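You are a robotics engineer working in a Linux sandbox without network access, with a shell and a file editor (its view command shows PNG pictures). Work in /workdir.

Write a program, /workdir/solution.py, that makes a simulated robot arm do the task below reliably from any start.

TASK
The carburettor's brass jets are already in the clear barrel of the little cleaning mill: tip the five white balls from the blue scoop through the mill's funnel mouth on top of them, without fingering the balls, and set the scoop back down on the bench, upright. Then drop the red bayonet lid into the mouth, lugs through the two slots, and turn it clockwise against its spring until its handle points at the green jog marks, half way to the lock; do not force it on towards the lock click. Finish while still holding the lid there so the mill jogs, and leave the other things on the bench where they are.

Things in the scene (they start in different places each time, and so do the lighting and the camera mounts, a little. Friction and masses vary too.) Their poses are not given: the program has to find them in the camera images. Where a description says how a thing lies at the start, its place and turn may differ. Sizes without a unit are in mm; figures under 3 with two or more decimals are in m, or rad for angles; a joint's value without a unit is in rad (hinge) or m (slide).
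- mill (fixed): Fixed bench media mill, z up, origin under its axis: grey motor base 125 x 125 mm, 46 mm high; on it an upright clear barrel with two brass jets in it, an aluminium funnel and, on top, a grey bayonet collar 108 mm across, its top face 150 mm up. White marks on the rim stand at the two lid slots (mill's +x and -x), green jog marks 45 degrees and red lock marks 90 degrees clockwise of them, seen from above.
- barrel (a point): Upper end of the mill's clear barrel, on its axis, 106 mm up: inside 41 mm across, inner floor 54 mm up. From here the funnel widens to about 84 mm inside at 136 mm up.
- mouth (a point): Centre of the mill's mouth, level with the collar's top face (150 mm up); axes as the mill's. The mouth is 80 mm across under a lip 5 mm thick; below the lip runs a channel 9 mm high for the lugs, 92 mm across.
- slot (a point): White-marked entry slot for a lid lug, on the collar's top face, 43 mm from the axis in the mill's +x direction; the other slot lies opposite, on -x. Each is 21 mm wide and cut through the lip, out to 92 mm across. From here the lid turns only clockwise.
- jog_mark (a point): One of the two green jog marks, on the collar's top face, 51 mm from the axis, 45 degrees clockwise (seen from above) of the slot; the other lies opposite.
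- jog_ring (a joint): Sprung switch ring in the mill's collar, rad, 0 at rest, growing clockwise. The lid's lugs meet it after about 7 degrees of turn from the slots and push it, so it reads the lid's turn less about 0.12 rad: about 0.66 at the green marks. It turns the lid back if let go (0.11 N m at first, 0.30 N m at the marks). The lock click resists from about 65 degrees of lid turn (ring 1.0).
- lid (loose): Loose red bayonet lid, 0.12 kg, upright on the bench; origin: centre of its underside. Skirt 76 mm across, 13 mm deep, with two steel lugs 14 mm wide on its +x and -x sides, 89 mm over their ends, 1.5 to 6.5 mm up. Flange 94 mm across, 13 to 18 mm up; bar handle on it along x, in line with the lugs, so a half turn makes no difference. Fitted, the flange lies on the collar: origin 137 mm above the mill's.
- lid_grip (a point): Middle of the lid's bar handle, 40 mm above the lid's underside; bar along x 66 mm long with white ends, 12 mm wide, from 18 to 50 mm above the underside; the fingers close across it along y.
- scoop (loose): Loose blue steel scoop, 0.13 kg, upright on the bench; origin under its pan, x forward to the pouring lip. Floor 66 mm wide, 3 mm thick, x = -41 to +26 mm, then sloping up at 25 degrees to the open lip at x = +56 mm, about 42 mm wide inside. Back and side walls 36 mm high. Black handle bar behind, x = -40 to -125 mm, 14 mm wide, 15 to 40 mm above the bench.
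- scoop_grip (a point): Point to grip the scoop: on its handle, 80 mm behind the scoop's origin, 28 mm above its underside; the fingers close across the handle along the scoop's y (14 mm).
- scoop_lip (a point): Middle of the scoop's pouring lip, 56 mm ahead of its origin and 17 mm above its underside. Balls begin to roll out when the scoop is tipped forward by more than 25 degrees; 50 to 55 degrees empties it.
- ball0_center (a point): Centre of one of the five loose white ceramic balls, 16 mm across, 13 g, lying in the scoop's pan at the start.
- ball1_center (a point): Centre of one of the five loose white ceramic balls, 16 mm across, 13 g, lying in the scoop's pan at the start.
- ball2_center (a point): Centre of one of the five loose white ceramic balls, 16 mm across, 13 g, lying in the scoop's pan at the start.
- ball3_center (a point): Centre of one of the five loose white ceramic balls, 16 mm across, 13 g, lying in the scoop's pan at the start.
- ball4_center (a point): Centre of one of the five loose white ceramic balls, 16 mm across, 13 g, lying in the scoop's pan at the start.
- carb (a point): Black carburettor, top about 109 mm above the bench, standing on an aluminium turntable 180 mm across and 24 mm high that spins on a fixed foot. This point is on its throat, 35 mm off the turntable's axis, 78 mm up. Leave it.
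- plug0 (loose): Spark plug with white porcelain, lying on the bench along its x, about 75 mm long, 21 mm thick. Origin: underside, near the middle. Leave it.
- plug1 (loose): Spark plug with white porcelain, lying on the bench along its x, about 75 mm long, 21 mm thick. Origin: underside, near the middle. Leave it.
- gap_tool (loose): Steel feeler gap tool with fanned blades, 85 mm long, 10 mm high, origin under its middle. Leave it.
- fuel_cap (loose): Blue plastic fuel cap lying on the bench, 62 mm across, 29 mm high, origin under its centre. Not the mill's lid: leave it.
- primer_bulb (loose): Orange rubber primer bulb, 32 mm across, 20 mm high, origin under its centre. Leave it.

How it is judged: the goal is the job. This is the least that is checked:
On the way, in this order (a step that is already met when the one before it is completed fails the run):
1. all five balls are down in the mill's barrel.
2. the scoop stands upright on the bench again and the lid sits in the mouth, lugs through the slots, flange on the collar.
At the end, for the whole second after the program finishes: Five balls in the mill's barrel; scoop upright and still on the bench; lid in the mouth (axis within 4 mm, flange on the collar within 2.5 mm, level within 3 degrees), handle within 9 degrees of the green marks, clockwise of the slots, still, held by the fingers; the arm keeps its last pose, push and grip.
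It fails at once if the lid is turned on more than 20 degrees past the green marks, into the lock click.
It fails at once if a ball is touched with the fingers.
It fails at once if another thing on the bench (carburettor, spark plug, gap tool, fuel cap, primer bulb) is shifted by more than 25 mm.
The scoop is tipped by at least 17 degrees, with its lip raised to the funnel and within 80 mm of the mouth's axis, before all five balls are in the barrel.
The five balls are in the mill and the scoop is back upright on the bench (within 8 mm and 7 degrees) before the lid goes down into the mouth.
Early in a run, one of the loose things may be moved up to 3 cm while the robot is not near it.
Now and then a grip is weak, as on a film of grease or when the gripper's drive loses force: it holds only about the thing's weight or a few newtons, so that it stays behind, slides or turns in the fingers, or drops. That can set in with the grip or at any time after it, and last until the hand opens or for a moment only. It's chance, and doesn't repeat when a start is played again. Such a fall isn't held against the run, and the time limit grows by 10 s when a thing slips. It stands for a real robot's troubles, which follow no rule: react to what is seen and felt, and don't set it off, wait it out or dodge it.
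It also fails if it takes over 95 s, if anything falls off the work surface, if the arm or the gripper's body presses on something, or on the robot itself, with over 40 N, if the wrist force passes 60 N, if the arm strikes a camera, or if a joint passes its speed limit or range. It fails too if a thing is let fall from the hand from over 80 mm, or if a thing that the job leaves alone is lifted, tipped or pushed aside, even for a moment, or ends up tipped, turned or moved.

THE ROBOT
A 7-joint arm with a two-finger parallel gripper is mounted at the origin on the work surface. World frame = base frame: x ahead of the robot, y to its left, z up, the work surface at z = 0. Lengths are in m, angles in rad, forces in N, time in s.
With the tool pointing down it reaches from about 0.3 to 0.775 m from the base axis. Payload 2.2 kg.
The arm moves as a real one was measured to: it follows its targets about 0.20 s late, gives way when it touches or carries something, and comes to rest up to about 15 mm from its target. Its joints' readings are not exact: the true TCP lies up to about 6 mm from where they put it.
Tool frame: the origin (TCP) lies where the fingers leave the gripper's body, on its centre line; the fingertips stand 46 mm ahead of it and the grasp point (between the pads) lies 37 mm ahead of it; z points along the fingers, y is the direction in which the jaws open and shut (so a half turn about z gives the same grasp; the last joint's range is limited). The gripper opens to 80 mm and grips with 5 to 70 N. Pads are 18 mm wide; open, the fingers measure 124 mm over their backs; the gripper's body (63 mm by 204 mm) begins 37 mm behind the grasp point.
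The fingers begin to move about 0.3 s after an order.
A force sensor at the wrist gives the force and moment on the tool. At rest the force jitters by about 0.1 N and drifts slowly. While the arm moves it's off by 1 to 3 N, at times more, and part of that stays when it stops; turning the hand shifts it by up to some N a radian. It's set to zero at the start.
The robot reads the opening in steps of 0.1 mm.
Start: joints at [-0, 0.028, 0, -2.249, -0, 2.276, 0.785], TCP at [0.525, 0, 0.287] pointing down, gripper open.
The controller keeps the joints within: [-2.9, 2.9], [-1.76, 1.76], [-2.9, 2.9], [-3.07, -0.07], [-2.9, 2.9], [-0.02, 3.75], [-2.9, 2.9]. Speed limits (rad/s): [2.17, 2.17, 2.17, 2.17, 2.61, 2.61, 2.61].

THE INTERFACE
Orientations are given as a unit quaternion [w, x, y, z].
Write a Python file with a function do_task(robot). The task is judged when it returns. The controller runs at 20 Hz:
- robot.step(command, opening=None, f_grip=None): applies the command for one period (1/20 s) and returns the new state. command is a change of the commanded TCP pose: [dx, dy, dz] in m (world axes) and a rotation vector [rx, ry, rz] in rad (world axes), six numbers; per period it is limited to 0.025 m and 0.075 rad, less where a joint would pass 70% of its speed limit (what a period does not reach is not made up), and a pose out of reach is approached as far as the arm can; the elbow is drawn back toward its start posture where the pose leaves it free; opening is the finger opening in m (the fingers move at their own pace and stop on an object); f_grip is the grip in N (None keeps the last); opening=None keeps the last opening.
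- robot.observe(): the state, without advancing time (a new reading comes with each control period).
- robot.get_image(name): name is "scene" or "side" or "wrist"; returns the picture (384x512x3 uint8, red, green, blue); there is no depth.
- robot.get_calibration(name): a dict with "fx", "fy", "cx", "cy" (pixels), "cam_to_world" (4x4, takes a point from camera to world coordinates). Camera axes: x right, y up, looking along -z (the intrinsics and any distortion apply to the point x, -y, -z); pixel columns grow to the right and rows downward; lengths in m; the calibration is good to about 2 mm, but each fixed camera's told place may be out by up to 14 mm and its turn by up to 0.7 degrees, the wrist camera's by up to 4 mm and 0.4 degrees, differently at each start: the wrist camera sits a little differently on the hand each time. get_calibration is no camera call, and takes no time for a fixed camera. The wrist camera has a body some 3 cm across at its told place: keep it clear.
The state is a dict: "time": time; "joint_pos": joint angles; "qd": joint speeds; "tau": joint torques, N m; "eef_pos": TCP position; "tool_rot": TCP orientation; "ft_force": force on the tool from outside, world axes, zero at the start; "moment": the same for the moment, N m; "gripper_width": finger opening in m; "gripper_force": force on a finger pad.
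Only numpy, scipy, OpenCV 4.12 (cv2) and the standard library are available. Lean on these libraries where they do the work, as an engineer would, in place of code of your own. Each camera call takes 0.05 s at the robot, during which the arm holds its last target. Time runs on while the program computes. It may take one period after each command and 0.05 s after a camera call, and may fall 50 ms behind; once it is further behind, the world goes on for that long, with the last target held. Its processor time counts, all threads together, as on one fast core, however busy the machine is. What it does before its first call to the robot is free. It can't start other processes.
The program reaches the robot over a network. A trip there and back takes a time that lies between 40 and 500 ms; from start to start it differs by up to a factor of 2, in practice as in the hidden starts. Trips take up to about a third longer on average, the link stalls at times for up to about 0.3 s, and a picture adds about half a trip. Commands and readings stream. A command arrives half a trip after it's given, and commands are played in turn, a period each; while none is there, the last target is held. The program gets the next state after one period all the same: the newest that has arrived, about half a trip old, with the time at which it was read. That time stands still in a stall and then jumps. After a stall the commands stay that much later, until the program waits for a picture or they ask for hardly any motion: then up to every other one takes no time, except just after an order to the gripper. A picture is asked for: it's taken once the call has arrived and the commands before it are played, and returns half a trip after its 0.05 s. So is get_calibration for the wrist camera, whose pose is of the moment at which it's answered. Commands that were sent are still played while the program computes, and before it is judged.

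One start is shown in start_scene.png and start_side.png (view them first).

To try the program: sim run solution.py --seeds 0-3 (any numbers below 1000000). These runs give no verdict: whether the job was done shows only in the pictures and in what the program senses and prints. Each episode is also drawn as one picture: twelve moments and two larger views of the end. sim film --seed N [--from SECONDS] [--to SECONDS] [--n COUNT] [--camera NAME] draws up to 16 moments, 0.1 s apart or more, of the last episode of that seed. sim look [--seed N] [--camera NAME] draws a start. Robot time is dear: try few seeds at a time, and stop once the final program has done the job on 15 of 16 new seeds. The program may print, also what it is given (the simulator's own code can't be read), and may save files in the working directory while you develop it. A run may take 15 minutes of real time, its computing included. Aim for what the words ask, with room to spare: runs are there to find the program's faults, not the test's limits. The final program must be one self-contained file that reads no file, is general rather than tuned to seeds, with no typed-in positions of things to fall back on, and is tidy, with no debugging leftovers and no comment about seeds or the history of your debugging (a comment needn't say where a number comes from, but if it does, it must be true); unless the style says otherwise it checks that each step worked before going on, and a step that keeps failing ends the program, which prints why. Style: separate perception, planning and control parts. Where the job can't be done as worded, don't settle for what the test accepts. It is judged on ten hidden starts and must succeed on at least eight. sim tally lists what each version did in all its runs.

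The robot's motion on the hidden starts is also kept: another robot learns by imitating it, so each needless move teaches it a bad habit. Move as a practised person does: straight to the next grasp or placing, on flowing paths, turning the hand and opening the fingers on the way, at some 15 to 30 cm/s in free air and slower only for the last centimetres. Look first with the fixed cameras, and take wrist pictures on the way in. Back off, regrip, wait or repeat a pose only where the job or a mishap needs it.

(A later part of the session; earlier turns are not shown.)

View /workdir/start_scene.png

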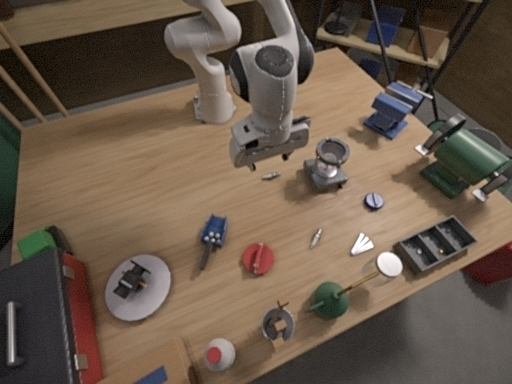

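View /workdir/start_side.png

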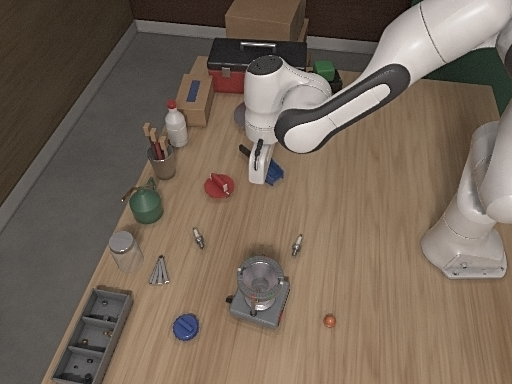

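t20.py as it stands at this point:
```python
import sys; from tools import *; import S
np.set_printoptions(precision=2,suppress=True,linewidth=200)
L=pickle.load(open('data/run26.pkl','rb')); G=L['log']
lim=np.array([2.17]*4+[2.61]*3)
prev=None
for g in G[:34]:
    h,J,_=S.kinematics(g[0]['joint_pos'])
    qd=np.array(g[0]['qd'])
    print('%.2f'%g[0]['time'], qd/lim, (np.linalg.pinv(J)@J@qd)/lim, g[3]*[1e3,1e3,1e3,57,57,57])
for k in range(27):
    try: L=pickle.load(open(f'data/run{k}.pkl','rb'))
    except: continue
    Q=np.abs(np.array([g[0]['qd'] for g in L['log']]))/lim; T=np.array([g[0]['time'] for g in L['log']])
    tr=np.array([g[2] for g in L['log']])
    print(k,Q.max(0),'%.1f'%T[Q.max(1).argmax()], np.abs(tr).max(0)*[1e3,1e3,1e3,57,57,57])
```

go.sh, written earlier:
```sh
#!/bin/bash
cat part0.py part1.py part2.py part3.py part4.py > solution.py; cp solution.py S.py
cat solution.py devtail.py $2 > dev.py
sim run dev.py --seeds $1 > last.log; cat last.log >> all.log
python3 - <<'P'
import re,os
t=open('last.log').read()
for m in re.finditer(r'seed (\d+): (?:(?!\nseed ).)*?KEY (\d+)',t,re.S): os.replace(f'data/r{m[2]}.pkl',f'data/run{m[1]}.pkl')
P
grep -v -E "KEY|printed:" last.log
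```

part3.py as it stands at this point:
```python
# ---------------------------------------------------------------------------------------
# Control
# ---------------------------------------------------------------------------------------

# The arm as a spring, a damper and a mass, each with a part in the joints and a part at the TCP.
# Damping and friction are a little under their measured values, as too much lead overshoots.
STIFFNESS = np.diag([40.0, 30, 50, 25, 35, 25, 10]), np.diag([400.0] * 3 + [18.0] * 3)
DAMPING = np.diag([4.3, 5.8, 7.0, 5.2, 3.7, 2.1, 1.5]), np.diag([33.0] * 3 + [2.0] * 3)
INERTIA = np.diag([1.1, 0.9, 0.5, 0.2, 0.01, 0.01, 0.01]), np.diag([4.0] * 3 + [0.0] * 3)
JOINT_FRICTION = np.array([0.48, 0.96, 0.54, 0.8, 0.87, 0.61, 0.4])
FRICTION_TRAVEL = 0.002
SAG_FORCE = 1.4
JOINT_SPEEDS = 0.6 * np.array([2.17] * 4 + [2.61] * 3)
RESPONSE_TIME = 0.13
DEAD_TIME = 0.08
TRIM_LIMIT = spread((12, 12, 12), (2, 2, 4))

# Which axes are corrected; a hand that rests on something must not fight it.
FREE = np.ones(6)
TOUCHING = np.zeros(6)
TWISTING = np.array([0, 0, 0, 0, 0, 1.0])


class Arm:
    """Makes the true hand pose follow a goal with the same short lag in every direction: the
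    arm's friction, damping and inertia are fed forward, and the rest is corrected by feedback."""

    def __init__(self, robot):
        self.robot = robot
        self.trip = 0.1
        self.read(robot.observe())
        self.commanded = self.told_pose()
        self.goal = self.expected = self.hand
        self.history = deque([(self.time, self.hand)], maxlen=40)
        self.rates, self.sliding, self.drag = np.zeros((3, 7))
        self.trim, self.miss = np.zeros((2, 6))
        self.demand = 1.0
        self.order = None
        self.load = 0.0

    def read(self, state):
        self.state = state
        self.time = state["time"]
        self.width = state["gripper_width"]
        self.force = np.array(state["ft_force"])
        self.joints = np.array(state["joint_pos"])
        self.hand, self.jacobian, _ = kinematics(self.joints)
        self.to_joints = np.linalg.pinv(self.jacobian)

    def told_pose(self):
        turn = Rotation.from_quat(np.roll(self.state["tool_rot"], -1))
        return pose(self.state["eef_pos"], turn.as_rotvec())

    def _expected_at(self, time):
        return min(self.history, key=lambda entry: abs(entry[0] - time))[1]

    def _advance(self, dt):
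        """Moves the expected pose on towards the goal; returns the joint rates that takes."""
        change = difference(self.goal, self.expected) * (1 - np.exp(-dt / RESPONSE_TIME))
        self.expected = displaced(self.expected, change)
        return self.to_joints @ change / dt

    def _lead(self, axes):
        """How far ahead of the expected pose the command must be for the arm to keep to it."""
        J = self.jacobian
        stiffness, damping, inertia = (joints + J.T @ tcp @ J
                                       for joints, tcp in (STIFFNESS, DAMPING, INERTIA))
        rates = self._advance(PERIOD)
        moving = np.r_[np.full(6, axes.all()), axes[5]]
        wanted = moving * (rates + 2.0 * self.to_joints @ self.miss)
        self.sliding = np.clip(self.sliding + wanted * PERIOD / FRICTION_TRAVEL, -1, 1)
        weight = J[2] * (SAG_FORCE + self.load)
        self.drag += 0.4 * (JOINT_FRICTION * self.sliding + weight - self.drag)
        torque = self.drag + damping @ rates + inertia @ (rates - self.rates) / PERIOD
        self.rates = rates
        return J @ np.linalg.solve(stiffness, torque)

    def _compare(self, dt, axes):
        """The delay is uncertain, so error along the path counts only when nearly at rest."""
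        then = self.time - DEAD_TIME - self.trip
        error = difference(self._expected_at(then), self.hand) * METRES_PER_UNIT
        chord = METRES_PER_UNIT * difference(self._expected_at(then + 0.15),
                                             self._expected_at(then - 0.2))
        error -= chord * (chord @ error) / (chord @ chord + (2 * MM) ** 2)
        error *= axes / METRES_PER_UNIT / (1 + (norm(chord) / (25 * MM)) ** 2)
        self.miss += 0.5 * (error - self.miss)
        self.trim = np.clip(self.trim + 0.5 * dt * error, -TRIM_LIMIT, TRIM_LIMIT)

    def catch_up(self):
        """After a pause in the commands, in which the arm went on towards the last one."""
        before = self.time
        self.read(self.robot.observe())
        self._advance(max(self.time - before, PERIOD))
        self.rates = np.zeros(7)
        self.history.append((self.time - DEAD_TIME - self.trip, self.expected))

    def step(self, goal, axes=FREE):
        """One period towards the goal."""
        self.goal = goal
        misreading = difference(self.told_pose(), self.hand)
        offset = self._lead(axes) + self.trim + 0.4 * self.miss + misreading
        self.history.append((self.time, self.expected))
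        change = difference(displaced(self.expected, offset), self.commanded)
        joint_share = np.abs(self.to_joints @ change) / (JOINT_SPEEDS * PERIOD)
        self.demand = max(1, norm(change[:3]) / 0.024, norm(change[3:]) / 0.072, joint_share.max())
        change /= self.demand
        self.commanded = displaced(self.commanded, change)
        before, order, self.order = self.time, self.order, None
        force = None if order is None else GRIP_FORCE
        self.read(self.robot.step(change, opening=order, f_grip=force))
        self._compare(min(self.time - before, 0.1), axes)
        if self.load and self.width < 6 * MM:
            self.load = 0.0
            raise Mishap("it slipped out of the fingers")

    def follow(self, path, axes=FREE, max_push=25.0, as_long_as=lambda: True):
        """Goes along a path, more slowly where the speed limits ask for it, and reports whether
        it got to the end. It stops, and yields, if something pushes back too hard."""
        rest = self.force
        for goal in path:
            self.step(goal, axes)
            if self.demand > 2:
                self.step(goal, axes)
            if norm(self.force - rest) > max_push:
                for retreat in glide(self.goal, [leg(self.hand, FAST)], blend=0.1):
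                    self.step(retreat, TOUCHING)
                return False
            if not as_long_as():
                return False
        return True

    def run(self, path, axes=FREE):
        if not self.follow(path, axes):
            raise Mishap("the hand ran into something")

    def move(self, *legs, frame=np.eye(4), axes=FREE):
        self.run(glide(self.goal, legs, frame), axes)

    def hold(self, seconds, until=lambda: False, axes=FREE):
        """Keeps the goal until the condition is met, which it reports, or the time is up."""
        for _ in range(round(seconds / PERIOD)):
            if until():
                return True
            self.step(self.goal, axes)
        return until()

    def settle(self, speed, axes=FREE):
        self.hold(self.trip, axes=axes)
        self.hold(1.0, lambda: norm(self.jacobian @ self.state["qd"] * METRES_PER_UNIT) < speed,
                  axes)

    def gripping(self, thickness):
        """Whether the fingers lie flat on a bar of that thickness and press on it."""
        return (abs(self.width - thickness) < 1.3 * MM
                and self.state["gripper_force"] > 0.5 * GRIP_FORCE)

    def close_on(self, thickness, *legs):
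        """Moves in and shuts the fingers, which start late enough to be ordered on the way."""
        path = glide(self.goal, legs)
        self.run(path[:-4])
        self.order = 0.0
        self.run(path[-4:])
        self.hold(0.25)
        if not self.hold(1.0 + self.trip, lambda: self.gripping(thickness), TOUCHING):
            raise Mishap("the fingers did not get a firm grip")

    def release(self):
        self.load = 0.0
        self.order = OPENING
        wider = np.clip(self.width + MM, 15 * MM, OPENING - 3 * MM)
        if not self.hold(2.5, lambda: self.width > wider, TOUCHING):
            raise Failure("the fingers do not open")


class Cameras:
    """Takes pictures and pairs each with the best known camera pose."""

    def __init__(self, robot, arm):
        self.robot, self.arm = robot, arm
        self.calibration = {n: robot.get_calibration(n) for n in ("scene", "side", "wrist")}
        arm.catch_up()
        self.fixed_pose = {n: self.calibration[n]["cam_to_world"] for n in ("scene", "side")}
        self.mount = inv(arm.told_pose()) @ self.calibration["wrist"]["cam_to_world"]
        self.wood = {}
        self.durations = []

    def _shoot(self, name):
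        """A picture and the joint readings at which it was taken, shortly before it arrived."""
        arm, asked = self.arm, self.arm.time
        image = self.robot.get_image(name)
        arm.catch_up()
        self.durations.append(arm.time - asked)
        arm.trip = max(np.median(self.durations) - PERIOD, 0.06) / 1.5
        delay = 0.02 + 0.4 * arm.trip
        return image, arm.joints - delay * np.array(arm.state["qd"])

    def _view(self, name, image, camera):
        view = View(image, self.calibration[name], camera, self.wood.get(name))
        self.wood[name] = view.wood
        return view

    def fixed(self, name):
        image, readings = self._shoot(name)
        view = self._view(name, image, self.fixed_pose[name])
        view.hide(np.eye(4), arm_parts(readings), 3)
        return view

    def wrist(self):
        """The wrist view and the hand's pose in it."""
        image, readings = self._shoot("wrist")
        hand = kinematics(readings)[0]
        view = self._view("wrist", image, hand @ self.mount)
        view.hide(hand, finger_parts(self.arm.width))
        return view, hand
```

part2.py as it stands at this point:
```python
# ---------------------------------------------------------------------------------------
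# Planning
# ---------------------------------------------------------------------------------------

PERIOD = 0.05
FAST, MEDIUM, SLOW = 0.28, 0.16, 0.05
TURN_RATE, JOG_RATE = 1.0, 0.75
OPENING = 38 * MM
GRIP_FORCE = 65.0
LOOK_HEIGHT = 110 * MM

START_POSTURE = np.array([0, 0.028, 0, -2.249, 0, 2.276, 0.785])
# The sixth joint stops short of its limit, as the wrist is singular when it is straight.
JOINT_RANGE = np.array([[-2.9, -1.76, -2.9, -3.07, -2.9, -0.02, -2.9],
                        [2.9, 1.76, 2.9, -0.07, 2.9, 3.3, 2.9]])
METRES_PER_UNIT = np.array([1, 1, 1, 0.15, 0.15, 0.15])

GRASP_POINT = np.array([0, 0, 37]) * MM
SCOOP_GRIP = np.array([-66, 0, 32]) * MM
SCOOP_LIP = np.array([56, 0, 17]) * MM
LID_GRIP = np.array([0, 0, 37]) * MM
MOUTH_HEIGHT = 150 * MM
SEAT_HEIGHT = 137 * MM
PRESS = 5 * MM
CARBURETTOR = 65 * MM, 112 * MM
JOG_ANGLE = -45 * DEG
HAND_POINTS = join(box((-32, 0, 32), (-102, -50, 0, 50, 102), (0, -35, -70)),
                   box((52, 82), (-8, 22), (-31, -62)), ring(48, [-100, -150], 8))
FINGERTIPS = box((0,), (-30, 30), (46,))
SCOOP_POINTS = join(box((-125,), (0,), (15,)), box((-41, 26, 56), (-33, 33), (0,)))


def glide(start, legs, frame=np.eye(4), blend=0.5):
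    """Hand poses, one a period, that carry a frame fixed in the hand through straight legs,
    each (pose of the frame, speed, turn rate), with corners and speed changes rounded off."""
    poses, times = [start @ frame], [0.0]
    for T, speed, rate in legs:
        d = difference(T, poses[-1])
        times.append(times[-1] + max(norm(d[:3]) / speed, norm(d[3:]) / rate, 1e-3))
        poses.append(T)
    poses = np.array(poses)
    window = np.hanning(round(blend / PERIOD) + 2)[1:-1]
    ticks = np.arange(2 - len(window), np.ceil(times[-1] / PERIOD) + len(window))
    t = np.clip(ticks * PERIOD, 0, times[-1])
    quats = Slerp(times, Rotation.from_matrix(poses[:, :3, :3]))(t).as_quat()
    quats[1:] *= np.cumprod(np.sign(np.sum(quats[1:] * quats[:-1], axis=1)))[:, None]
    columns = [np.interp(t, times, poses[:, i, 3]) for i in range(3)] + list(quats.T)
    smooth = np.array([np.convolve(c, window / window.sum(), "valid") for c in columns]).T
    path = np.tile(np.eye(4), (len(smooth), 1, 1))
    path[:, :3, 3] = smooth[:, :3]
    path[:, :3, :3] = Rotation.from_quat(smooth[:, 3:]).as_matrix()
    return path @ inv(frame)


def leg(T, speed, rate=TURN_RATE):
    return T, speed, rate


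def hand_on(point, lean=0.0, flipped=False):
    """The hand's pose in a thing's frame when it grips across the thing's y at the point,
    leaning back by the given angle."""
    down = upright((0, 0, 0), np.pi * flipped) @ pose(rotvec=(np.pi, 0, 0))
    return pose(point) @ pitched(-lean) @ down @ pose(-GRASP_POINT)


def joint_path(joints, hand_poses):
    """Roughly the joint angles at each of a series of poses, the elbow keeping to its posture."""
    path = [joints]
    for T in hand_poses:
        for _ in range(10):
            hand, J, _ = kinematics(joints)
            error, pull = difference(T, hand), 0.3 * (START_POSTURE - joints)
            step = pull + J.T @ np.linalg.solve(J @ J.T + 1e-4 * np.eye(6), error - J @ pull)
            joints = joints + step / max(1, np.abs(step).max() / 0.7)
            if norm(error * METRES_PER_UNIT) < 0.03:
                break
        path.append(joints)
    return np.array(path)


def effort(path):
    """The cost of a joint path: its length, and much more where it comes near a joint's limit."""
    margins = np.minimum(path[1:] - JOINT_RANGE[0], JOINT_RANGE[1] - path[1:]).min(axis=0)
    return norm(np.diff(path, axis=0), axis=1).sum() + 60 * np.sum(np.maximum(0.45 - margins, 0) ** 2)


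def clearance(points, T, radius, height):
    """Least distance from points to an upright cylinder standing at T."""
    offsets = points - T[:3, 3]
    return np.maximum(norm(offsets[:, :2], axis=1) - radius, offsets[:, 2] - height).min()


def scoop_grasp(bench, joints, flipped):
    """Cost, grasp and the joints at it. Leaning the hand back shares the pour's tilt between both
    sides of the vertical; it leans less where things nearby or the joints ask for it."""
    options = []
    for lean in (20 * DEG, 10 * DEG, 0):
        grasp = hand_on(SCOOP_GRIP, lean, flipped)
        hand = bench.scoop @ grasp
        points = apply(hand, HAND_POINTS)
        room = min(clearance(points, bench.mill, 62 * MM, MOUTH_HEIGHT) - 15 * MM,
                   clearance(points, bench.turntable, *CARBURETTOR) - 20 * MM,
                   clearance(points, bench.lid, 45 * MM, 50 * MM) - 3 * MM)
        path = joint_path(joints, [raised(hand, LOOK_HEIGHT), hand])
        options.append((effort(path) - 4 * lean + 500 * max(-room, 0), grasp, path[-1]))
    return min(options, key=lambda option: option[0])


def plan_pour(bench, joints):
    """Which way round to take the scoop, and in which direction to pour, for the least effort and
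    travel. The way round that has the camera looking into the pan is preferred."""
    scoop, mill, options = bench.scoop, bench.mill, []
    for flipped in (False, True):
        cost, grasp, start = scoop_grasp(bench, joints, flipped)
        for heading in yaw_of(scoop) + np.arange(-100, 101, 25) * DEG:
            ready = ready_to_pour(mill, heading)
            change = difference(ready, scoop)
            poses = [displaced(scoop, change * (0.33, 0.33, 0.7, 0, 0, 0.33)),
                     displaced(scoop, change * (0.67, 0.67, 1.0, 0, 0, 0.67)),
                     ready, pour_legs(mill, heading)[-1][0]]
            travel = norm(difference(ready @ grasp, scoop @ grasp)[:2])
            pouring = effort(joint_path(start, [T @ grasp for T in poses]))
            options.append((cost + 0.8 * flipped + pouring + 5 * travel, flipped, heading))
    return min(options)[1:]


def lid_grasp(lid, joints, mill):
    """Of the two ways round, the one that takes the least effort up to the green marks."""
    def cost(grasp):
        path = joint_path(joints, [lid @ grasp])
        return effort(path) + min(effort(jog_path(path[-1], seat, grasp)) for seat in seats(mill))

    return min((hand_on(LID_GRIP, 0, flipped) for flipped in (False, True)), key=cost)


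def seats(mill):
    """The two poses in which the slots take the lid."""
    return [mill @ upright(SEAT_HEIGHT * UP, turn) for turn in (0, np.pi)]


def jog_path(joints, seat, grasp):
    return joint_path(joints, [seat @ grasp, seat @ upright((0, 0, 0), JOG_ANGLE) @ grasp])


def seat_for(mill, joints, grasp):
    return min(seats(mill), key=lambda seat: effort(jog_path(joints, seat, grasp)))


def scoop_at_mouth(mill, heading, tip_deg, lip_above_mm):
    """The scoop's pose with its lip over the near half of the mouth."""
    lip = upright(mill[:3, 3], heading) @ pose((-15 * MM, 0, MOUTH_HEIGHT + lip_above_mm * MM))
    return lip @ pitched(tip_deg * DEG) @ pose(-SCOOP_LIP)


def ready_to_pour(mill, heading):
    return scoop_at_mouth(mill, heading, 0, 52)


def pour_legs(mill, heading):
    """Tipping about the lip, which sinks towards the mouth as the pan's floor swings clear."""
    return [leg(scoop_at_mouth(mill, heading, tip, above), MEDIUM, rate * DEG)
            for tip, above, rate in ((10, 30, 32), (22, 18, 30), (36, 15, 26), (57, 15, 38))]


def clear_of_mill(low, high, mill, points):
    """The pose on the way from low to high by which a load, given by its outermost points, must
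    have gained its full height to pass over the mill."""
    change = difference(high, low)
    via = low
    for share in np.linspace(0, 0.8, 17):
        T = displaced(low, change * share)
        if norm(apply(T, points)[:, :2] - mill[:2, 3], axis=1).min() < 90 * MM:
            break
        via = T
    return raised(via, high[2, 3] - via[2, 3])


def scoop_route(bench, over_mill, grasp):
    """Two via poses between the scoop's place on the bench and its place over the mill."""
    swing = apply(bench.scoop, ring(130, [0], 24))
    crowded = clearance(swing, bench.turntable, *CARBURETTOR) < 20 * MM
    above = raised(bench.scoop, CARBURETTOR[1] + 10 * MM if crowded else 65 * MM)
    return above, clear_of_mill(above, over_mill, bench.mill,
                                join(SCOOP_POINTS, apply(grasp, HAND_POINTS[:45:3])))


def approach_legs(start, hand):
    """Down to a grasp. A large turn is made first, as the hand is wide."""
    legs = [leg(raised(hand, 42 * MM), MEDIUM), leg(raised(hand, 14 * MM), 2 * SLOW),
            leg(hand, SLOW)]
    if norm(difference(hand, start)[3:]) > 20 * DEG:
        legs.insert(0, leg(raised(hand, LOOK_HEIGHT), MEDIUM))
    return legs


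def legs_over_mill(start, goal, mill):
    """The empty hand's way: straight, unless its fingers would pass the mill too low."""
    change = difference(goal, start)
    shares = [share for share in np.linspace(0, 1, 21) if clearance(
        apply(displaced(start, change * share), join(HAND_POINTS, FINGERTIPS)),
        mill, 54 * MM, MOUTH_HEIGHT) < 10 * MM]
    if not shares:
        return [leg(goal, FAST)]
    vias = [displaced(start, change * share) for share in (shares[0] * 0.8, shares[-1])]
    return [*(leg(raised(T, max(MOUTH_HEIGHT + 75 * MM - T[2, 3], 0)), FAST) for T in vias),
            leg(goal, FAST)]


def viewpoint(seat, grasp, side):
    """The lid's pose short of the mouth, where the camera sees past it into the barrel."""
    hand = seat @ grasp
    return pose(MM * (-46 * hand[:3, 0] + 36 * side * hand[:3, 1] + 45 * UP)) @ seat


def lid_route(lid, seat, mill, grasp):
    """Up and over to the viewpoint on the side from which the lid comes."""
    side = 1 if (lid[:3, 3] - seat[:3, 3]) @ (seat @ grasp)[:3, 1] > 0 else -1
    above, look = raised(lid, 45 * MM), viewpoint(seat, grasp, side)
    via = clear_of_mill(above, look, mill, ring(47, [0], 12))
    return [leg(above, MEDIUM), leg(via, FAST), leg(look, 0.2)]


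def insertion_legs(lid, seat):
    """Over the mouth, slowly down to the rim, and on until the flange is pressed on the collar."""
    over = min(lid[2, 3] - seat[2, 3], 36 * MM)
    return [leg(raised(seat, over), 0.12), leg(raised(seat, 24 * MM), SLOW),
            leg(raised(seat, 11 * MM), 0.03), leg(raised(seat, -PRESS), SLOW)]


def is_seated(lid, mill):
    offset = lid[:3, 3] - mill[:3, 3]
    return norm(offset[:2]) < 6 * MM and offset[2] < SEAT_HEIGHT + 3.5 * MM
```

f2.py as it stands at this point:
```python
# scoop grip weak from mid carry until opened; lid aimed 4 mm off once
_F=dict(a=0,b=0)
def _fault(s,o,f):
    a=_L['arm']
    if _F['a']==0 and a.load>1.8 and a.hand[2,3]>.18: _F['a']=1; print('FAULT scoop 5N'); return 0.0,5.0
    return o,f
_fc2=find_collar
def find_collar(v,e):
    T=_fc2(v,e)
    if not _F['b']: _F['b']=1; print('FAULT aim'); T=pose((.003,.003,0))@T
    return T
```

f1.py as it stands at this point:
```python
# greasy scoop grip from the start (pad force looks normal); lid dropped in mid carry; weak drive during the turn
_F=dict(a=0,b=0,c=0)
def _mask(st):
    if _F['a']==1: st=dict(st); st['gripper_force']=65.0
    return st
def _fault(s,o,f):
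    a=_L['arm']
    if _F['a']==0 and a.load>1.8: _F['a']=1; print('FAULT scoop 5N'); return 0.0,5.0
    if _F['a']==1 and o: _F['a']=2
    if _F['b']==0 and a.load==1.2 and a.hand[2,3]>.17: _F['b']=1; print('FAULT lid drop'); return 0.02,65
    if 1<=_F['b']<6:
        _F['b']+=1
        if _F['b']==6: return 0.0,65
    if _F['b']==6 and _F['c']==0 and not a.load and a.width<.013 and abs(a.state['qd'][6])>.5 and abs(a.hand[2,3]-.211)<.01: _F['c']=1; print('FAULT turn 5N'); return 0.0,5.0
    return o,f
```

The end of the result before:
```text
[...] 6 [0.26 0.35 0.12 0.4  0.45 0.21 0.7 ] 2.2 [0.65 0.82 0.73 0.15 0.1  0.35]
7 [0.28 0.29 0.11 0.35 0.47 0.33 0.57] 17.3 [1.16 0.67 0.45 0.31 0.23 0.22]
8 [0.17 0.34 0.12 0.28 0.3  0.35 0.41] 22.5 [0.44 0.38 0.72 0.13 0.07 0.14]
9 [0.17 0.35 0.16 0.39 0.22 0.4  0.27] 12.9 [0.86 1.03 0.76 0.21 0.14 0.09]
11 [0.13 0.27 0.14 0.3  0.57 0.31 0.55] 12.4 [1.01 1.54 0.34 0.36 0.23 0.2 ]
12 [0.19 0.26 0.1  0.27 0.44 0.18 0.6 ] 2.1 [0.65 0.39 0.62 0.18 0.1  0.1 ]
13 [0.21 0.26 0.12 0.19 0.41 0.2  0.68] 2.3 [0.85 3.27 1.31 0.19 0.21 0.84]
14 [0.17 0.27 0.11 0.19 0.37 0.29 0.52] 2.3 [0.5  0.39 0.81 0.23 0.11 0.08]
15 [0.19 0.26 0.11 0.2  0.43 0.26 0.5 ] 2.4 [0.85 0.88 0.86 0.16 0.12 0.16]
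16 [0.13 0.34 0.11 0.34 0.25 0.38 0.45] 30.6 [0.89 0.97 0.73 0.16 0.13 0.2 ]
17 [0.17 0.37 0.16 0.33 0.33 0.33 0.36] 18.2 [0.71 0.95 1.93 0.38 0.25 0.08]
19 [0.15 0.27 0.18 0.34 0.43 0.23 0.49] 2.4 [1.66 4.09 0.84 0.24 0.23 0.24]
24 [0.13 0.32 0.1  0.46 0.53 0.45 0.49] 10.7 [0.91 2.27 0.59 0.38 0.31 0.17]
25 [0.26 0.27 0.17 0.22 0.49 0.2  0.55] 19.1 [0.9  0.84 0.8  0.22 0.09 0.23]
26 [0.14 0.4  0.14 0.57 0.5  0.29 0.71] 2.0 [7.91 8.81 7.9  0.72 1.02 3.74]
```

```bash
cd /workdir && python3 - <<'P'
s=open('part3.py').read()
old='''        joint_share = np.abs(self.to_joints @ change) / (JOINT_SPEEDS * PERIOD)
        self.demand = max(1, norm(change[:3]) / 0.024, norm(change[3:]) / 0.072, joint_share.max())
'''
new='''        self.demand = self._demand(change)
'''
assert old in s; s=s.replace(old,new)
old='''    def catch_up(self):'''
new='''    def _demand(self, change):
        """By what factor a change exceeds what the robot's controller would play in full. The
        joint speeds are those at the commanded pose, which is well ahead of the readings."""
        joints = self.joints + self.to_joints @ difference(self.commanded, self.told_pose())
        turns = np.abs(np.linalg.pinv(kinematics(joints)[1]) @ change)
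        return max(1, norm(change[:3]) / 0.024, norm(change[3:]) / 0.072,
                   np.max(turns / (JOINT_SPEEDS * PERIOD)))

    def catch_up(self):'''
s=s.replace(old,new)
old='''        self.trim = np.clip(self.trim + 0.5 * dt * error, -TRIM_LIMIT, TRIM_LIMIT)
'''
new='''        gain = 0.5 if norm(error * METRES_PER_UNIT) < 3 * MM else 1.0
        self.trim = np.clip(self.trim + gain * dt * error, -TRIM_LIMIT, TRIM_LIMIT)
'''
assert old in s; s=s.replace(old,new)
s=s.replace('JOINT_SPEEDS = 0.6 *','JOINT_SPEEDS = 0.56 *')
open('part3.py','w').write(s)
P
./go.sh 26; python3 t20.py | tail -1; python3 plot.py 26
```

View /workdir/m.png

```text
seed 26: ran (28.0 s, 0.35 s of it while the program computed)
  peaks (forces smoothed over 0.04 s; joint_speed as a share of its limit): {'wrist_N': 7.79, 'joint_speed': 0.58}
           # 4.7 close_on [ 0.2  0.5 -0.1  0.4  1.7 -1.5]
           # held scoop [ 3.4  0.3  2.3  0.   0.7 -0.2] [(0.74, 111)]
           # held scoop [ 3.4  0.4  1.5  0.1 -0.2 -0.3] [(0.85, 127)]
     15.1 s: the scoop is empty and back on the bench
           # 19.0 close_on [-0.5 -0.4  1.   1.4 -0.3  0.5]
           # held lid [-1.9  0.4  1.2 -0.1 -2.  -0.1] [(0.85, 129)]
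           # collar [-2.2  1.   2.5  0.   0.  -0. ] 0.82 203
           # balls 1.47
           # at rim [ 0.7 -0.8 13.4 -0.1 -0.1  0.1] push [2.9 0.6 5.7]
           # held lid [ 0.5  0.  -0.  -0.1  1.   0.3] [(0.82, 125)]
           # collar [ 1.   2.2 -0.7  0.   0.  -0.3] 0.77 113
           # 26.3 turn (array([  1.6,   2.3,  -0.5,  -0.1,  -0.4, -45.1]), array([-3.3, -0.9,  6.8]))
     26.3 s: the lid is held at the green marks
seed 26 drawn, picture: /workdir/pics/film_52_26.png
1 run
26 [0.13 0.4  0.13 0.55 0.49 0.28 0.58] 1.7 [0.52 0.58 0.73 0.17 0.11 0.14]
```

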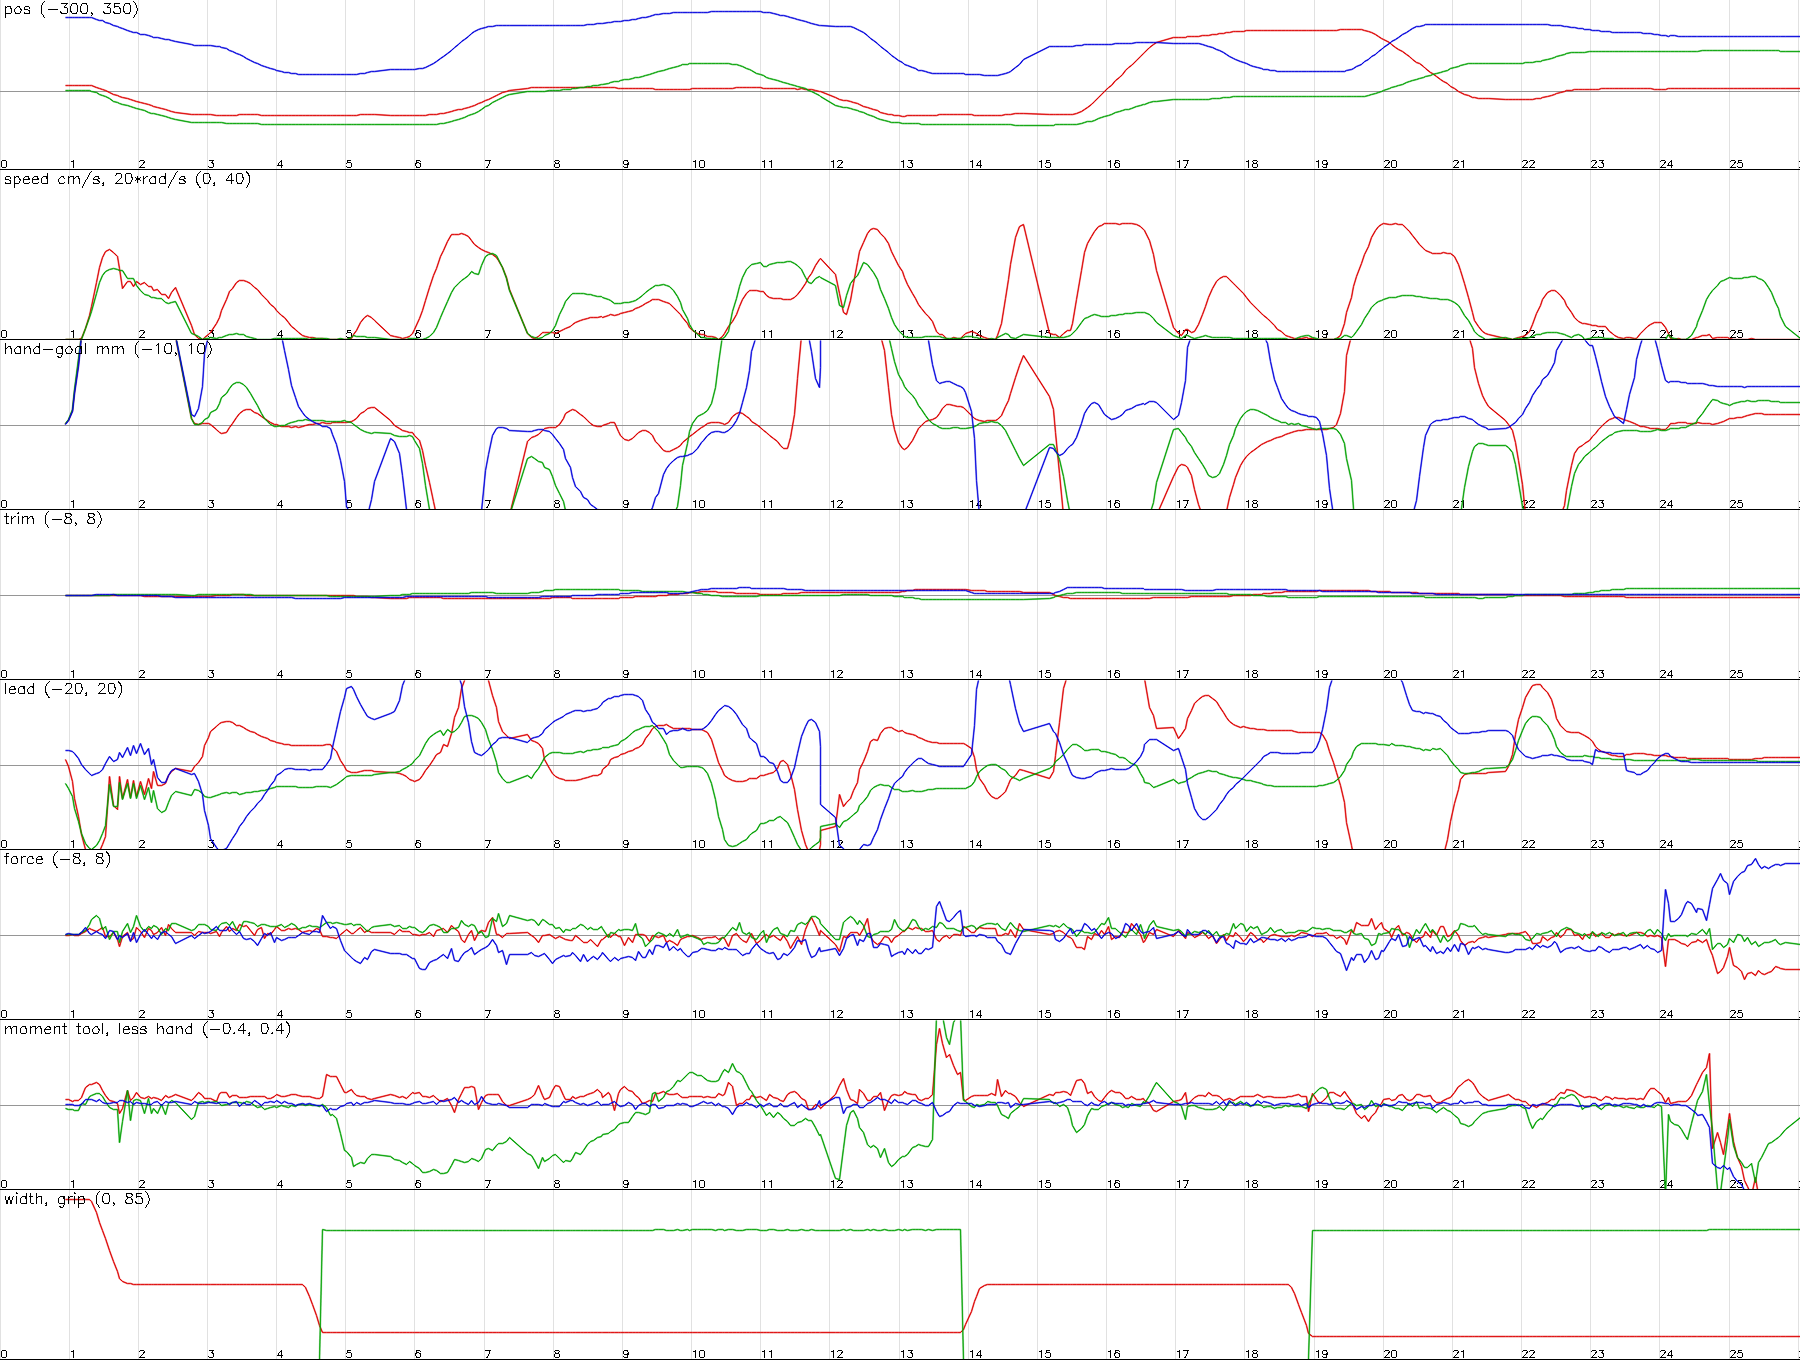

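```bash
cd /workdir && python3 - <<'P'
s=open('part3.py').read()
old='''        """Goes along a path, more slowly where the speed limits ask for it, and reports whether
        it got to the end. It stops, and yields, if something pushes back too hard."""
        rest = self.force
        for goal in path:
            self.step(goal, axes)
            if self.demand > 2:
                self.step(goal, axes)
'''
new='''        """Goes along a path and reports whether it got to the end. It stops, and yields, if
        something pushes back too hard."""
        rest = self.force
        for goal in self._paced(path):
            self.step(goal, axes)
'''
assert old in s; s=s.replace(old,new)
old='''    def follow(self'''
new='''    def _paced(self, path):
        """Poses along a path, closer together where the speed limits ask for it."""
        at = 0.0
        while at < len(path) - 1:
            i = int(at)
            change = difference(path[i + 1], path[i])
            yield displaced(path[i], (at - i) * change)
            at += 1 / min(self._demand(1.15 * change), 5)
        yield from path[-1:]

    def follow(self'''
s=s.replace(old,new)
s=s.replace('''        self.demand = self._demand(change)
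        change /= self.demand
''','''        change /= self._demand(change)
''').replace('''        self.demand = 1.0
''','')
s=s.replace('JOINT_SPEEDS = 0.56 *','JOINT_SPEEDS = 0.6 *')
open('part3.py','w').write(s)
s=open('part2.py').read()
old='''    return norm(np.diff(path, axis=0), axis=1).sum() + 60 * np.sum(np.maximum(0.45 - margins, 0) ** 2)
'''
new='''    length = norm(np.diff(path, axis=0), axis=1).sum()
    return length + 60 * np.sum(np.maximum(0.45 - margins, 0) ** 2)
'''
assert old in s; s=s.replace(old,new)
s=s.replace('''HAND_POINTS = join(box((-32, 0, 32), (-102, -50, 0, 50, 102), (0, -35, -70)),
                   box((52, 82), (-8, 22), (-31, -62)), ring(48, [-100, -150], 8))
''','''PALM_POINTS = box((-32, 0, 32), (-102, -50, 0, 50, 102), (0,))
HAND_POINTS = join(PALM_POINTS, PALM_POINTS - 35 * MM * UP, PALM_POINTS - 70 * MM * UP,
                   box((52, 82), (-8, 22), (-31, -62)), ring(48, [-100, -150], 8))
''').replace('HAND_POINTS[:45:3]','PALM_POINTS')
open('part2.py','w').write(s)
P
grep -n "demand" part*.py; awk 'length>100{print FILENAME": "FNR}' part*.py
cat > f3.py <<'P'
# lid aimed off once (rim catch), then lid let go over the mouth on the second try
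_F=dict(b=0,d=0)
_fc2=find_collar
def find_collar(v,e):
    T=_fc2(v,e)
    if not _F['b']: print('FAULT aim'); T=T@upright((0,0,0),12*DEG)
    _F['b']+=1
    return T
P
cat > f4.py <<'P'
# lid let go just above the mouth; scoop greasy at lift
_F=dict(a=0,b=0)
def _mask(st):
    if _F['a']==1: st=dict(st); st['gripper_force']=65.0
    return st
def _fault(s,o,f):
    a=_L['arm']
    if _F['a']==0 and a.load>1.8: _F['a']=1; print('FAULT scoop 5N'); return 0.0,5.0
    if _F['a']==1 and o: _F['a']=2
    if _F['b']==0 and a.load==1.2 and a.hand[2,3]>.25: _F['b']=1
    if _F['b']==1 and a.hand[2,3]<.245: _F['b']=2; print('FAULT lid drop'); return 0.02,65
    if 2<=_F['b']<8:
        _F['b']+=1
        if _F['b']==8: return 0.0,65
    return o,f
P
./go.sh 27 f3.py; ./go.sh 28 f4.py
```

```text
part1.py:124:    """One picture with its camera pose, and colour cues from 0 to 1 worked out on demand."""
part3.py:89:    def _demand(self, change):
part3.py:112:        change /= self._demand(change)
part3.py:129:            at += 1 / min(self._demand(1.15 * change), 5)
seed 27: ran (35.33 s, 0.41 s of it while the program computed)
  peaks (forces smoothed over 0.04 s; joint_speed as a share of its limit): {'wrist_N': 8.17, 'joint_speed': 0.51}
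           # 6.2 close_on [ 0.2  0.1  0.1  5.6 -4.6 -5.6]
           # held scoop [ 1.4 -2.3 -0.3 -0.   0.2  1. ] [(0.83, 122)]
           # held scoop [ 1.4 -2.4 -1.4 -0.1  6.9  0.1] [(0.84, 141)]
      9.9 s: the scoop has shifted in the fingers; pouring with it as it now lies
     17.5 s: the scoop is empty and back on the bench
           # 21.9 close_on [ 0.1  0.6  1.  12.7  4.9 -3.3]
           # held lid [-2.8  2.4  0.  -0.2 -0.8  0.1] [(0.88, 137)]
           # collar [-2.6  7.3  0.3 -0.   0.   0.9] 0.73 133
    FAULT aim
           # balls 2.07
     27.1 s: the lid caught on the rim
           # held lid [ 0.1 -0.2  0.1  0.3 -0.4 -0.1] [(0.93, 145)]
           # collar [ -0.2   0.3  -0.8   0.    0.  -11.7] 0.9 177
           # at rim [ 0.1  1.1 11.8  0.3 -0.3 11.5] push [ 4.9  1.2 14.3]
           # held lid [0.1 0.  0.1 0.1 1.2 0.5] [(0.9, 141)]
           # collar [ 2.2 -0.4 -0.2  0.   0.   0. ] 0.81 153
           # 33.4 turn (array([  3. ,  -1.9,  -0.8,  -0. ,  -0.1, -45.5]), array([-6.6,  2.7,  6.5]))
     33.4 s: the lid is held at the green marks
seed 27 drawn, picture: /workdir/pics/film_53_27.png
1 run
seed 28: ran (26.85 s, 0.58 s of it while the program computed)
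  peaks (forces smoothed over 0.04 s; joint_speed as a share of its limit): {'wrist_N': 24.98, 'joint_speed': 0.49}
           # 5.0 close_on [ 0.3 -0.7  0.2 -8.6 -2.7  5.8]
    FAULT scoop 5N
           # held scoop [ 1.7 -2.9 -2.7 -0.1  0.7 -0.2] [(0.81, 46)]
           # held scoop [ 2.6 -2.3 -5.8  0.1 19.1  0.1] [(0.41, 22), (0.28, 24), (0.51, 43), (0.25, 19), (0.11, 10)]
      9.1 s: the scoop has shifted in the fingers; pouring with it as it now lies
     14.1 s: emptying the scoop: it slipped out of the fingers
     17.9 s: the scoop is empty and back on the bench
           # 21.9 close_on [ 0.7  0.2 -0.7  4.8 -2.  -1.5]
           # held lid [-2.1  1.6  1.1 -0.  -1.3 -0.1] [(0.85, 129)]
           # collar [-4.7 -5.1 -0.  -0.   0.   0.2] 0.75 148
           # balls 0.69
    Stopped: the balls are not in the barrel.
seed 28 drawn, picture: /workdir/pics/film_54_28.png
1 run
```

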